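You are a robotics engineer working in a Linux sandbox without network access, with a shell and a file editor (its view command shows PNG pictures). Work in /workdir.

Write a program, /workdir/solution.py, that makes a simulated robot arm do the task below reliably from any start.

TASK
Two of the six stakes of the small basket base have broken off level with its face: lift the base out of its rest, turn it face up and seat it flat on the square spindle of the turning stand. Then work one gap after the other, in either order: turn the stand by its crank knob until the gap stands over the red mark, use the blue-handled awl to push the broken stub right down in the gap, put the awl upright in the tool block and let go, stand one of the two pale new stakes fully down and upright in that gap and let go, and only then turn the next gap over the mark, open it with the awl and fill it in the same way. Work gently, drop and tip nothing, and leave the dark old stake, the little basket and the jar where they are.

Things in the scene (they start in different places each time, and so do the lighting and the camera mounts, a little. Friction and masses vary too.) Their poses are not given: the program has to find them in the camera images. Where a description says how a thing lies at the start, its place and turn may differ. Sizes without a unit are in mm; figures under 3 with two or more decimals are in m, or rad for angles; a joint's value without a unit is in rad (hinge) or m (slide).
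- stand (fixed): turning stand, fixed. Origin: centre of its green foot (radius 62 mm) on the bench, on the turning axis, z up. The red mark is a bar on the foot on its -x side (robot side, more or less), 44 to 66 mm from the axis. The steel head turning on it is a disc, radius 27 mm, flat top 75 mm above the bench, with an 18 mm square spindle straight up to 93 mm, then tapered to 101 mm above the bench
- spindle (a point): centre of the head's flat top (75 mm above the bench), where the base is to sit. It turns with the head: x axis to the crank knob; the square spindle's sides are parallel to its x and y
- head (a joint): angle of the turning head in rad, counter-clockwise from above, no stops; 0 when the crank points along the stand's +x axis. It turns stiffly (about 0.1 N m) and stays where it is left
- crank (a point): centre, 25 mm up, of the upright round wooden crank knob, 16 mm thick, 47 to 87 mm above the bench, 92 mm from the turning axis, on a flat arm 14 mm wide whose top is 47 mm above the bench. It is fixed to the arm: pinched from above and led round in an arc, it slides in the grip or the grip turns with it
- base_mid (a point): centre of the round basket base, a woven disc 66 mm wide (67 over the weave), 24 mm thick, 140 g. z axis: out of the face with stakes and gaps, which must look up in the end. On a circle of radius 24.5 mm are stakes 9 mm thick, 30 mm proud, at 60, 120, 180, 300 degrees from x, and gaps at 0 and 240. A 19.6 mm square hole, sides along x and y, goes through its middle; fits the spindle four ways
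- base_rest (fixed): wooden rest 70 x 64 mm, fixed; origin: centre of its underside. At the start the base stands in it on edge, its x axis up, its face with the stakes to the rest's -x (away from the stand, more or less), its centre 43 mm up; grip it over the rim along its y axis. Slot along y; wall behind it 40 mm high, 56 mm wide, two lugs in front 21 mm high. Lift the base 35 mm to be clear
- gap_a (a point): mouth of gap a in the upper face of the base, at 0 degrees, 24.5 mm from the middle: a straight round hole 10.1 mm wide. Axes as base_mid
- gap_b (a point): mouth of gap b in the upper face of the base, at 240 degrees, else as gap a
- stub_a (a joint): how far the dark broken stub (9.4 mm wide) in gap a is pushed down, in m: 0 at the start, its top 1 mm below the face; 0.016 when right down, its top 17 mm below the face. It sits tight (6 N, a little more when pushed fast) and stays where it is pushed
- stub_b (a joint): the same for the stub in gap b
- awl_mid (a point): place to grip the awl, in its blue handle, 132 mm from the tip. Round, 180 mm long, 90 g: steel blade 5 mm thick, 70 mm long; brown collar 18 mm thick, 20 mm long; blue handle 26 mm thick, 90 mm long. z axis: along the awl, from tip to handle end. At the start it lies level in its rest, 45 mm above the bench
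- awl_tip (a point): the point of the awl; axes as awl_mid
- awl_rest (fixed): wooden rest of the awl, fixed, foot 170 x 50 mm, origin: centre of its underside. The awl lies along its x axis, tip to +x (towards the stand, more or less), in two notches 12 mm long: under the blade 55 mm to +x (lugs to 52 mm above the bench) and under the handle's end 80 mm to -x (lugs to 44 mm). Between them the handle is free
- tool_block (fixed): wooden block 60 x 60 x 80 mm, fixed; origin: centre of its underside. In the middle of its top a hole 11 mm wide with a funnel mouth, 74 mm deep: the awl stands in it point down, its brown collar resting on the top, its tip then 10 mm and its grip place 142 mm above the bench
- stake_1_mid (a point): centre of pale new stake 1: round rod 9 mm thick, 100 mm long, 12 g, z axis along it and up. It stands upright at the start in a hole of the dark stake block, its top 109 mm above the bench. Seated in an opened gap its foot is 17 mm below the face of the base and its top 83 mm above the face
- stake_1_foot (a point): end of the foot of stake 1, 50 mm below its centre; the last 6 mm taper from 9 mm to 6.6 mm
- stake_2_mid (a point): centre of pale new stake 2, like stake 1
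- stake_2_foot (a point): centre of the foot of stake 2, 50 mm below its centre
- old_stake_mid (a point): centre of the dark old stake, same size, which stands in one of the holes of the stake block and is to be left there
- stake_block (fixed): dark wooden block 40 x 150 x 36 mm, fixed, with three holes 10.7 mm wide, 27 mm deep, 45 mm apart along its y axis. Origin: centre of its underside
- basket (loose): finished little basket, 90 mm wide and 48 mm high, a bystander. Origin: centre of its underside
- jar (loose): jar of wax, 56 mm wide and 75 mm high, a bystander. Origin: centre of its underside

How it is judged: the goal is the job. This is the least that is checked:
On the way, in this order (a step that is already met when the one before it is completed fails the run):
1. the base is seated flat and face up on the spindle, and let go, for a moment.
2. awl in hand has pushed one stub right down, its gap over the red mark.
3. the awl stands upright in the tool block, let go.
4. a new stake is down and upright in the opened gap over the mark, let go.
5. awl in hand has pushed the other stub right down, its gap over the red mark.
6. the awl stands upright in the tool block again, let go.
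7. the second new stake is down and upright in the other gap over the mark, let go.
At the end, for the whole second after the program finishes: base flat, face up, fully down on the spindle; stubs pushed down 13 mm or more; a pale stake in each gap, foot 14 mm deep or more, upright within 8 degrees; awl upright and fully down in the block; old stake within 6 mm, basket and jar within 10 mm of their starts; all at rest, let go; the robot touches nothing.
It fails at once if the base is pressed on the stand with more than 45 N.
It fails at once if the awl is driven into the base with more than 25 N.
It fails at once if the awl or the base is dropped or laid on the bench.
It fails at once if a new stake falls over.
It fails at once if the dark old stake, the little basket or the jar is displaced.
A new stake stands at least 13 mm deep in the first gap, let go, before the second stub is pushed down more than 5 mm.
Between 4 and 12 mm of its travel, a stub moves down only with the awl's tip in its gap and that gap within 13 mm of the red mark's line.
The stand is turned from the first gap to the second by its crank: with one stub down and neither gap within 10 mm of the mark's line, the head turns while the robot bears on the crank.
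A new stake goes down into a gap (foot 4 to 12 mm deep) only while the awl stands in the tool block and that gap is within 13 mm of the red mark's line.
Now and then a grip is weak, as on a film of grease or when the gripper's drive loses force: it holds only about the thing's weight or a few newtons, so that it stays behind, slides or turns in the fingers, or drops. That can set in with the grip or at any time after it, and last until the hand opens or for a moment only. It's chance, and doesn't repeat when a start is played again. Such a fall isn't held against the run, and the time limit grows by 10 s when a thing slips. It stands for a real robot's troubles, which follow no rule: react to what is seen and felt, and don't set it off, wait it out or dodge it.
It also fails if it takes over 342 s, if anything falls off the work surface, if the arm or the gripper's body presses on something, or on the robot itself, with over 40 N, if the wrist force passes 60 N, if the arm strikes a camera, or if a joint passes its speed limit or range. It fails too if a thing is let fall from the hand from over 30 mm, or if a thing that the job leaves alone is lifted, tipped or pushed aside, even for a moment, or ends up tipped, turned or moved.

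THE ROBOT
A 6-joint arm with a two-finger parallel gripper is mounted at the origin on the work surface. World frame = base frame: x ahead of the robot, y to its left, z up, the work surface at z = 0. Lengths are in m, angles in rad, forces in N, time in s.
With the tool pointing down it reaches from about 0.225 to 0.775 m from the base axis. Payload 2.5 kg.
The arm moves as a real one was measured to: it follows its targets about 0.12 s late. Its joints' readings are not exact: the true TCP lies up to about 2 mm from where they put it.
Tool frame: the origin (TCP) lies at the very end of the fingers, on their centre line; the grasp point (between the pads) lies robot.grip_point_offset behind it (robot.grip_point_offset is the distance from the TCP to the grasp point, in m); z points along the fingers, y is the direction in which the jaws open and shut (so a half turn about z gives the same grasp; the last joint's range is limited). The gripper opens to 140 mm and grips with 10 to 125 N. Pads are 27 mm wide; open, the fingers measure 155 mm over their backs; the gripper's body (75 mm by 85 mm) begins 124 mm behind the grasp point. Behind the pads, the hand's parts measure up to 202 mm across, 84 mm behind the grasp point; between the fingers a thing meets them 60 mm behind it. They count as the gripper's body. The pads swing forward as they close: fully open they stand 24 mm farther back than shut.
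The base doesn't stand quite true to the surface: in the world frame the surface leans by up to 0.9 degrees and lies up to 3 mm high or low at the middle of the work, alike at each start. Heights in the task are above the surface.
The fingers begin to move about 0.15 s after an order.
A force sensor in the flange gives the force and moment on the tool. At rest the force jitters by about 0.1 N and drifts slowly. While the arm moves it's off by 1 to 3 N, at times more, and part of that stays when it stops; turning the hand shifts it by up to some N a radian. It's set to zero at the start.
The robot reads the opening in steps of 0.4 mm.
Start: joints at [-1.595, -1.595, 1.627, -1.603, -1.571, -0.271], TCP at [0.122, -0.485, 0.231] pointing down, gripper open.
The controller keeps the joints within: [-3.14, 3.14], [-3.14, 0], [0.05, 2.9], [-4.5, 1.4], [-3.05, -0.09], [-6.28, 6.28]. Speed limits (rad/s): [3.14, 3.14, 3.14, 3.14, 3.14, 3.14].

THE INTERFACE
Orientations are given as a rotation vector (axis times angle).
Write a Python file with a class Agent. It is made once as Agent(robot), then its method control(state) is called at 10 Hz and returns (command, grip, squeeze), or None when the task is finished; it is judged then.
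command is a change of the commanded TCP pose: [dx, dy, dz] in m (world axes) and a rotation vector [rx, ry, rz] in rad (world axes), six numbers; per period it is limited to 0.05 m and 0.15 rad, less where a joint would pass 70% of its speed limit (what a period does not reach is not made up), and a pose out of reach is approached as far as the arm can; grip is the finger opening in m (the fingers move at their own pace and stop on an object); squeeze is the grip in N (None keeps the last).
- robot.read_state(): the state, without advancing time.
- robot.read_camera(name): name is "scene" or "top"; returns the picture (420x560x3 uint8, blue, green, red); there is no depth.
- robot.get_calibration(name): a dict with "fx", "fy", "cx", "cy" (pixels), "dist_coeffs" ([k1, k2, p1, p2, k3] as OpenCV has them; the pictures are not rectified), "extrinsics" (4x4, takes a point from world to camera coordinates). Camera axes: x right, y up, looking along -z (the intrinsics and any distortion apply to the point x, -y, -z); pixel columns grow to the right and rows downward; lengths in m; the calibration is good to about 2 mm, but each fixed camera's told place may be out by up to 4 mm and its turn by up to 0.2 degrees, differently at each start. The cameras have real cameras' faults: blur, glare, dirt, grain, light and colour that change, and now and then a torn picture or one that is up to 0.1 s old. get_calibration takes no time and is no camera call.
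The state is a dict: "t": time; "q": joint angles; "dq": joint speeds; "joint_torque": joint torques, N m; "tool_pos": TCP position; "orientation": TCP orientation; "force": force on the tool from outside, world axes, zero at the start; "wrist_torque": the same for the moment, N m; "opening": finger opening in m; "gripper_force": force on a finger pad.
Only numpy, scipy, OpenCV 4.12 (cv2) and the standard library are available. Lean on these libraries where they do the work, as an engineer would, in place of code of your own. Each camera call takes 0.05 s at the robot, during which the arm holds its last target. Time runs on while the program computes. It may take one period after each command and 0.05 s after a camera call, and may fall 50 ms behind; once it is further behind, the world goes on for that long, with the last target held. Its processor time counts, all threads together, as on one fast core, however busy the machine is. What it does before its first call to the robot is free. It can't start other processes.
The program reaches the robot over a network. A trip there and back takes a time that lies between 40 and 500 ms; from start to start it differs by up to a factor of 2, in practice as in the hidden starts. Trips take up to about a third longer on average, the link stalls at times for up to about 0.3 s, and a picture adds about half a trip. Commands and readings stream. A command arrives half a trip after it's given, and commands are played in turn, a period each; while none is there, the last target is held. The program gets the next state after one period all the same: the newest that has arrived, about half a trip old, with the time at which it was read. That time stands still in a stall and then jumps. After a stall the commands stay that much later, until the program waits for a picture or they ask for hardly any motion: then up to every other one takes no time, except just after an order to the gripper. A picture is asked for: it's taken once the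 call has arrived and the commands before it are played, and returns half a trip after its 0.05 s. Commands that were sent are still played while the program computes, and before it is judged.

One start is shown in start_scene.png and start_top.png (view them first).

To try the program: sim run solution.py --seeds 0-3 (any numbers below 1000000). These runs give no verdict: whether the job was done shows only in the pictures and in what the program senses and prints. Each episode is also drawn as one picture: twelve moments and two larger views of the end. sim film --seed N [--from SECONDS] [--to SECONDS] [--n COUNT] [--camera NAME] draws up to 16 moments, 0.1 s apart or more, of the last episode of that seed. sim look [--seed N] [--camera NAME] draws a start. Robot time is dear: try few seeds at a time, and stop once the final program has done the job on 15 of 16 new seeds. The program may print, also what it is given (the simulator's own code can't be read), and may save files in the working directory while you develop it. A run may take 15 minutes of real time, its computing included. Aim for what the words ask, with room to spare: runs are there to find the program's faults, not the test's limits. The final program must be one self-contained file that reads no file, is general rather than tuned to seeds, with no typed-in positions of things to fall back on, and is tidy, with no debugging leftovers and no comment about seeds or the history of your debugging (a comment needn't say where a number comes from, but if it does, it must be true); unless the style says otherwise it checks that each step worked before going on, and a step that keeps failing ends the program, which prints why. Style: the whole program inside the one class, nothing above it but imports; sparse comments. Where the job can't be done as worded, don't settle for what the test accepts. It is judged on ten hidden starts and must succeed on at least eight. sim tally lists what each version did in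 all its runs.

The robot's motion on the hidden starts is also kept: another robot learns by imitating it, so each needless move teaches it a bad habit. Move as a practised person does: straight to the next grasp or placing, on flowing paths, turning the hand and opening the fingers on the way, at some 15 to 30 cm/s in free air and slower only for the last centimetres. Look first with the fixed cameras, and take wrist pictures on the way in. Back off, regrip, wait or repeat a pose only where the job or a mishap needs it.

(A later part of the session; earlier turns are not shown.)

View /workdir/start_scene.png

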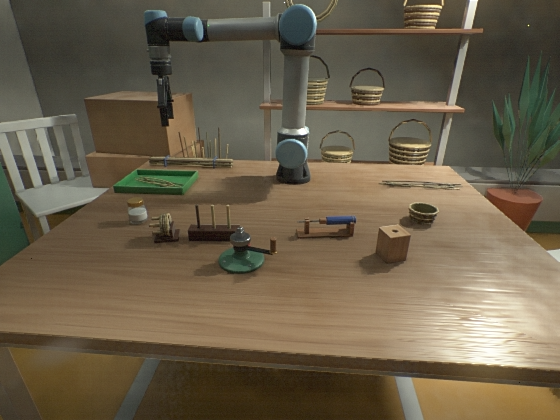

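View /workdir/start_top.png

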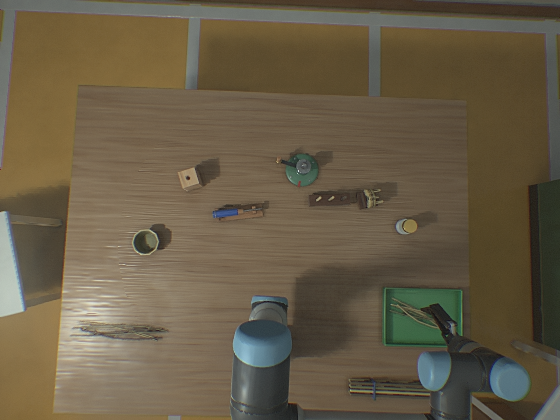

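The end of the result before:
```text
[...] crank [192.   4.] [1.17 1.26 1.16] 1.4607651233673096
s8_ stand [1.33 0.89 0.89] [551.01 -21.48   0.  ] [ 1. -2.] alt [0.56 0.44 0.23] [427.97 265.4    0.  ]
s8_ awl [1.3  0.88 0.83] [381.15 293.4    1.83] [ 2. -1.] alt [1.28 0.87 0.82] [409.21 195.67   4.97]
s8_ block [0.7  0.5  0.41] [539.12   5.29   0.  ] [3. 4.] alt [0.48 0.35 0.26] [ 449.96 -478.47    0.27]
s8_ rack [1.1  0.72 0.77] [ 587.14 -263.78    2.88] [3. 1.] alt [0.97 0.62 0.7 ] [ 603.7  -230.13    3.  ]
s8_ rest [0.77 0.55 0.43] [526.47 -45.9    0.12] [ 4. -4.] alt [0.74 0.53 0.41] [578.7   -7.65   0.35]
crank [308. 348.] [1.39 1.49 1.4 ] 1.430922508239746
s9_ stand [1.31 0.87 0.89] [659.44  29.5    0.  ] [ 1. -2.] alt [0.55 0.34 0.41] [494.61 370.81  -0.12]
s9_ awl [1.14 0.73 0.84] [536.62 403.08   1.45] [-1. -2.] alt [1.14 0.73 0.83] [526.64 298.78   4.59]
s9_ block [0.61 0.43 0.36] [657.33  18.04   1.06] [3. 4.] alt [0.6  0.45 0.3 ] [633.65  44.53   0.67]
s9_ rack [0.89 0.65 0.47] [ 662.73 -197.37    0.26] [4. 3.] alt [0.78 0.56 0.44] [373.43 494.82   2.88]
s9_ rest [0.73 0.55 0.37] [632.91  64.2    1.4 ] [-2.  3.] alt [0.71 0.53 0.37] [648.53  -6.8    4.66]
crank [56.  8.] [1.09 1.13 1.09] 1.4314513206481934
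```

```bash
cd /workdir; cat > dev/boot.py <<'E'
import pickle,glob,cv2,numpy as np,sys,time
sys.path.insert(0,'dev')
from vis import *
cv2.setNumThreads(1)
np.set_printoptions(precision=2,suppress=True,linewidth=200)
fs=sorted(glob.glob('data/s*.pkl'))
C=pickle.load(open('exp/coarse.pkl','rb'))
# hand-read top-view pixels (montage) of block holes and bases, development only
blk=[(236,162),(886,132),(1623,176),(194,492),(846,524),(1594,456),(187,823),(882,848),(1621,811),(174,1194),(833,1234),(1589,1204)]
bas=[(508,225),(1106,250),(1917,213),(441,575),(1213,590),(1812,602),(498,878),(1123,944),(1886,879),(455,1297),(1218,1310),(1811,1254)]
def show(dbg,z=3):
    t=[]
    for win,img,syn,lab in dbg.values():
        x,y,w,h=win
        for im in(img[y:y+h,x:x+w],syn):
            c=np.zeros((56,70,3),'u1'); im=np.clip(im,0,255)[:56,:70]; c[:im.shape[0],:im.shape[1]]=im
            t.append(cv2.resize(c,None,fx=z,fy=z,interpolation=cv2.INTER_NEAREST))
    return np.hstack(t)
out={}; rows={}
for i,f in enumerate(fs[:12]):
    d=pickle.load(open(f,'rb')); v=V(); v.setup(d['cal']); r=C[f]
    im={n:np.mean(d['img'][n],0).astype('f4') for n in d['img']}
    px=lambda p:((p[0]%680)/2+110,(p[1]%360)/2+110)
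    st=r['stand'][3][:2]; aw=r['awl'][3].copy()
    if np.sin(aw[2])>0: aw[:2]-=101*np.array([np.cos(aw[2]),np.sin(aw[2])]); aw[2]+=np.pi
    top=v.cams['top']
    M=dict(stand=lambda x:v.put(v.flat(x[0],x[1],0),v.m_foot()+v.m_crank(x[2])+v.m_mark(x[3])),
      awl=lambda x:v.put(v.flat(*x),v.m_awlrest()),block=lambda x:v.put(v.flat(*x),v.m_block()),rack=lambda x:v.put(v.flat(*x),v.m_rack(r['old'])),rest=lambda x:v.put(v.flat(*x),v.m_rest()))
    ini=dict(stand=[[*st,a,r['mark']] for a in np.radians(np.arange(-130,131,10))],awl=[aw],block=[[*v.unproject(top,px(blk[i]),80)[:2],a] for a in(0,.4,.8,1.2)],rack=[r['rack'][3]],rest=[[*v.unproject(top,px(bas[i]),60)[:2],a] for a in(1.2,1.57,1.9)])
    o={}
    for k in M:
        steps=[1,1,.02,.03][:len(ini[k][0])]
        x=max((v.fit([(top,im['top'])],M[k],x,steps,rounds=(1.5,1.,1.)) for x in ini[k]),key=lambda a:a[1])[0]
        t0=time.time();dbg={}
        x,q,H=v.fit([(top,im['top'])],M[k],x,steps,dbg=dbg); t1=time.time()-t0
        o[k]=dict(top=x,q=q,dbg=dbg)
    for k in M:
        hide=[p for j in M if j!=k and o[j]['top'][0]>o[k]['top'][0] for p in M[j](o[j]['top'])]
        steps=[1,1,.02,.03][:len(ini[k][0])]
        x,q,H=v.fit([(v.cams['scene'],im['scene'])],M[k],o[k]['top'],steps,hide=hide,dbg=o[k]['dbg'],prior=np.array([20,20,.1,.01][:len(steps)]),rounds=(3,2,1.2,.7,.7,.7,.7))
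        o[k]['scene']=x; dd=x-o[k]['top']
        print(f[5:8],k,o[k]['top'],'diff',dd[:2],np.degrees(dd[2]).round(1),np.array([o[k]['q'],q]),round(t1,2))
        rows.setdefault(k,[]).append(show(o[k].pop('dbg')))
    out[f]=o
pickle.dump(out,open('exp/fine.pkl','wb'))
cv2.imwrite('pics/a.png',np.vstack([np.hstack([rows[k][i],rows[k][i+1]]) for k in rows for i in(0,4)]))
E
OMP_NUM_THREADS=1 python3 dev/boot.py
```

View /workdir/pics/a.png

```text
s0_ stand [561.   -19.47  -0.46   0.28] diff [11.   -7.23] 1.1 [0.85 0.94] 0.03
s0_ awl [445.19 186.28   4.48] diff [ 9.38 -7.32] 1.1 [0.82 0.92] 0.03
s0_ block [577.08 172.29   0.31] diff [ 6.06 -7.7 ] 1.0 [0.92 0.94] 0.03
s0_ rack [ 601.31 -191.49    2.67] diff [21.23  6.76] 3.9 [0.64 0.95] 0.03
s0_ rest [ 462.86 -300.48    1.65] diff [ 7.73 -5.63] 1.8 [0.53 0.74] 0.03
s10 stand [538.01  69.59  -0.16   6.05] diff [2.47 3.17] -3.2 [0.86 0.88] 0.03
s10 awl [399.04 338.27   4.5 ] diff [1.58 4.05] 1.7 [0.88 0.82] 0.03
s10 block [601.36 211.69   0.16] diff [4.9  3.66] -1.8 [0.9  0.94] 0.03
s10 rack [ 640.66 -287.53    2.74] diff [6.49 3.91] -0.6 [0.85 0.89] 0.03
s10 rest [ 401.57 -176.32    1.51] diff [ 2.02 -1.63] 10.1 [0.57 0.69] 0.03
s11 stand [538.82 -89.39  -1.6    6.02] diff [ 3.39 -2.81] 5.4 [0.89 0.9 ] 0.03
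s11 awl [416.72 137.94   4.81] diff [ 1.6  -1.32] 1.6 [0.85 0.9 ] 0.03
s11 block [549.92 131.84  -0.14] diff [ 4.89 -1.86] 0.2 [0.92 0.93] 0.03
s11 rack [ 608.56 -262.59   -0.01] diff [ 6.12 -2.2 ] -0.4 [0.89 0.91] 0.03
s11 rest [ 483.12 -378.73    1.88] diff [ -6.09 -13.39] 5.6 [0.61 0.33] 0.03
s1_ stand [569.35  59.43  -1.36   5.96] diff [-14.06  -2.26] 21.5 [0.82 0.87] 0.03
s1_ awl [409.48 321.46   4.92] diff [-17.97   3.22] 2.7 [0.91 0.87] 0.03
s1_ block [628.8  228.52   0.15] diff [-11.4   -0.23] -1.8 [0.9  0.92] 0.03
s1_ rack [ 613.37 -303.06    0.05] diff [-8.88 -3.3 ] -0.0 [0.87 0.94] 0.03
s1_ rest [ 487.8  -195.57    1.59] diff [-14.82  -3.57] 14.1 [0.56 0.59] 0.03
s2_ stand [541.25 -83.97   0.13   6.04] diff [-1.24  2.17] -1.4 [0.81 0.84] 0.03
s2_ awl [432.72 165.16   4.98] diff [-2.73  1.73] 2.2 [0.84 0.86] 0.03
s2_ block [568.83 285.32   1.24] diff [ 0.12 -1.71] 0.9 [0.88 0.92] 0.03
s2_ rack [ 661.06 -238.35   -0.1 ] diff [1.55 4.12] -1.1 [0.85 0.93] 0.03
s2_ rest [ 470.07 -372.74    1.42] diff [-6.91  1.15] -0.4 [0.52 0.36] 0.03
s3_ stand [500.    71.64  -1.49   0.06] diff [2.37 0.67] 2.7 [0.84 0.89] 0.03
s3_ awl [395.35 334.9    4.58] diff [2.2 2.5] 1.4 [0.91 0.88] 0.03
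s3_ block [674.91 195.88   0.3 ] diff [5.03 2.94] 0.3 [0.92 0.87] 0.03
s3_ rack [ 580.5  -315.94    2.96] diff [4.79 5.03] -0.9 [0.8  0.92] 0.03
s3_ rest [ 423.25 -189.48    1.72] diff [0.25 3.08] 1.2 [0.5 0.7] 0.03
s4_ stand [692.81  -5.05  -1.85   6.16] diff [ 2.08 -1.66] 2.7 [0.83 0.89] 0.03
s4_ awl [572.55 229.39   4.64] diff [-0.4  -0.17] 1.4 [0.86 0.91] 0.03
s4_ block [674.03 244.78   0.3 ] diff [ 0.32 -0.4 ] 0.3 [0.9  0.95] 0.03
s4_ rack [ 638.82 -219.77    0.45] diff [8.68 2.24] 7.9 [0.41 0.87] 0.03
s4_ rest [ 576.28 -304.89    1.24] diff [-2.1 -1. ] -1.1 [0.55 0.79] 0.03
s5_ stand [597.98  76.48  -1.8    6.  ] diff [-2.79  1.14] -2.4 [0.83 0.83] 0.03
s5_ awl [463.1  331.22   4.99] diff [-8.53  4.87] 2.5 [0.89 0.85] 0.03
s5_ block [638.71 242.54   0.38] diff [-0.98  3.48] 0.4 [0.87 0.89] 0.03
s5_ rack [ 613.43 -271.57    0.24] diff [ 2.08 -0.44] -0.1 [0.82 0.91] 0.03
s5_ rest [ 468.35 -185.03    1.71] diff [ 3.19 -0.06] 3.4 [0.57 0.67] 0.03
s6_ stand [683.88 -93.96   1.75   6.23] diff [4.18 0.37] 2.9 [0.88 0.92] 0.03
s6_ awl [574.73 167.73   4.44] diff [3.56 2.38] -0.3 [0.79 0.87] 0.03
s6_ block [704.66 117.04   1.39] diff [4.87 1.13] 0.1 [0.91 0.93] 0.03
s6_ rack [ 542.51 -201.87    0.09] diff [6.08 1.05] -0.3 [0.75 0.93] 0.03
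s6_ rest [ 595.62 -356.08    1.72] diff [-14.39  -5.75] 9.4 [0.35 0.34] 0.03
s7_ stand [577.67  77.37   1.58   0.17] diff [6.77 0.97] 2.2 [0.87 0.92] 0.03
s7_ awl [442.41 298.97   4.58] diff [7.92 1.66] -0.4 [0.84 0.82] 0.03
s7_ block [650.86 264.37   1.35] diff [10.77 -0.64] -1.8 [0.91 0.94] 0.03
s7_ rack [ 623.6  -329.37    2.88] diff [8.8  4.53] -1.1 [0.85 0.9 ] 0.03
s7_ rest [ 484.71 -230.08    1.3 ] diff [-1.85 -1.85] 2.7 [0.51 0.42] 0.03
s8_ stand [548.25 -19.64  -0.93   6.13] diff [-1.81  1.77] 2.2 [0.87 0.9 ] 0.03
s8_ awl [410.2  194.98   5.01] diff [-4.54  6.42] 1.8 [0.92 0.89] 0.03
s8_ block [575.75 329.66   0.01] diff [2.21 3.16] -2.4 [0.86 0.95] 0.03
s8_ rack [ 585.26 -260.54    2.81] diff [-0.28  1.93] -1.3 [0.83 0.87] 0.03
s8_ rest [ 465.1  -337.9     1.78] diff [-5.78 -3.88] 9.5 [0.6  0.62] 0.03
s9_ stand [657.9   30.04   0.99   0.16] diff [-5.83  0.66] -1.8 [0.86 0.93] 0.03
s9_ awl [527.18 298.98   4.61] diff [-9.11  1.19] 1.1 [0.8  0.86] 0.03
s9_ block [657.05 175.47   0.3 ] diff [-3.96  1.86] -0.5 [0.85 0.89] 0.03
s9_ rack [ 667.15 -190.48    0.24] diff [10.83 -0.26] 11.9 [0.57 0.69] 0.03
s9_ rest [ 564.97 -211.56    1.24] diff [-16.08  -7.64] 12.6 [0.68 0.22] 0.03
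```

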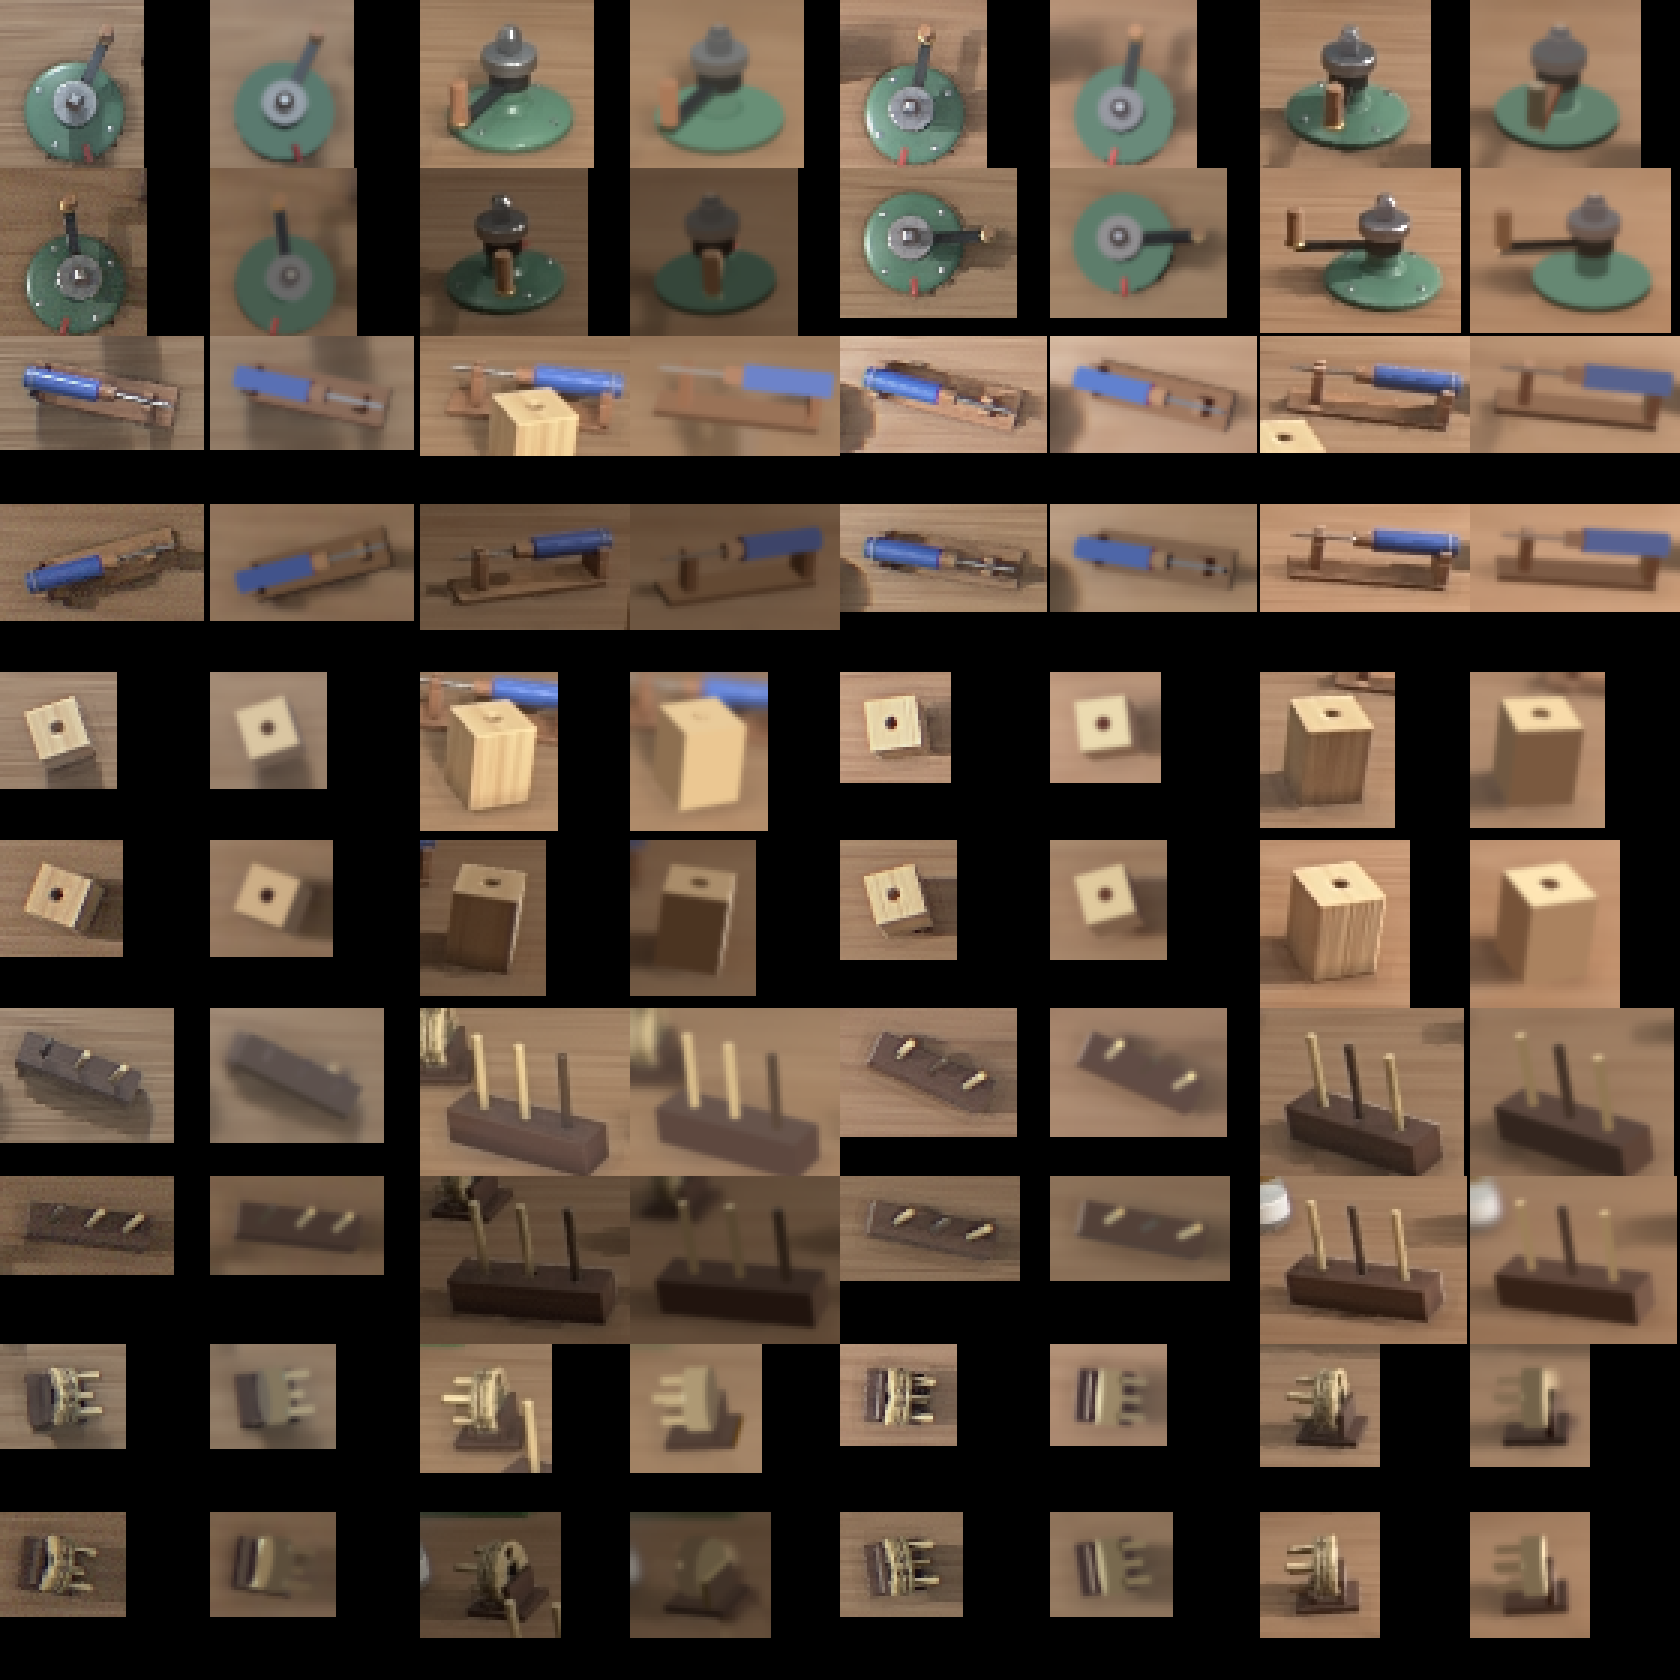

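```bash
cd /workdir; cat > dev/z.py <<'E'
import pickle,glob,cv2,numpy as np,sys
sys.path.insert(0,'dev')
from vis import *
F=pickle.load(open('exp/fine.pkl','rb'))
rows=[[],[],[],[]]
for i,f in enumerate(F):
    d=pickle.load(open(f,'rb')); v=V(); v.setup(d['cal'])
    for k,n in enumerate(('top','scene')):
        im=np.mean(d['img'][n],0); x=F[f]['rest'][n]
        u=v.project(v.cams[n],np.r_[x[:2],35]).round().astype(int)
        c=im[u[1]-20:u[1]+20,u[0]-20:u[0]+20]; c=np.clip(c*130/c.mean(),0,255).astype('u1')
        rows[k*2+i//6].append(cv2.resize(c,None,fx=8,fy=8,interpolation=cv2.INTER_LANCZOS4))
cv2.imwrite('pics/a.png',np.vstack([np.hstack(r) for r in rows]))
E
python3 dev/z.py
```

View /workdir/pics/a.png

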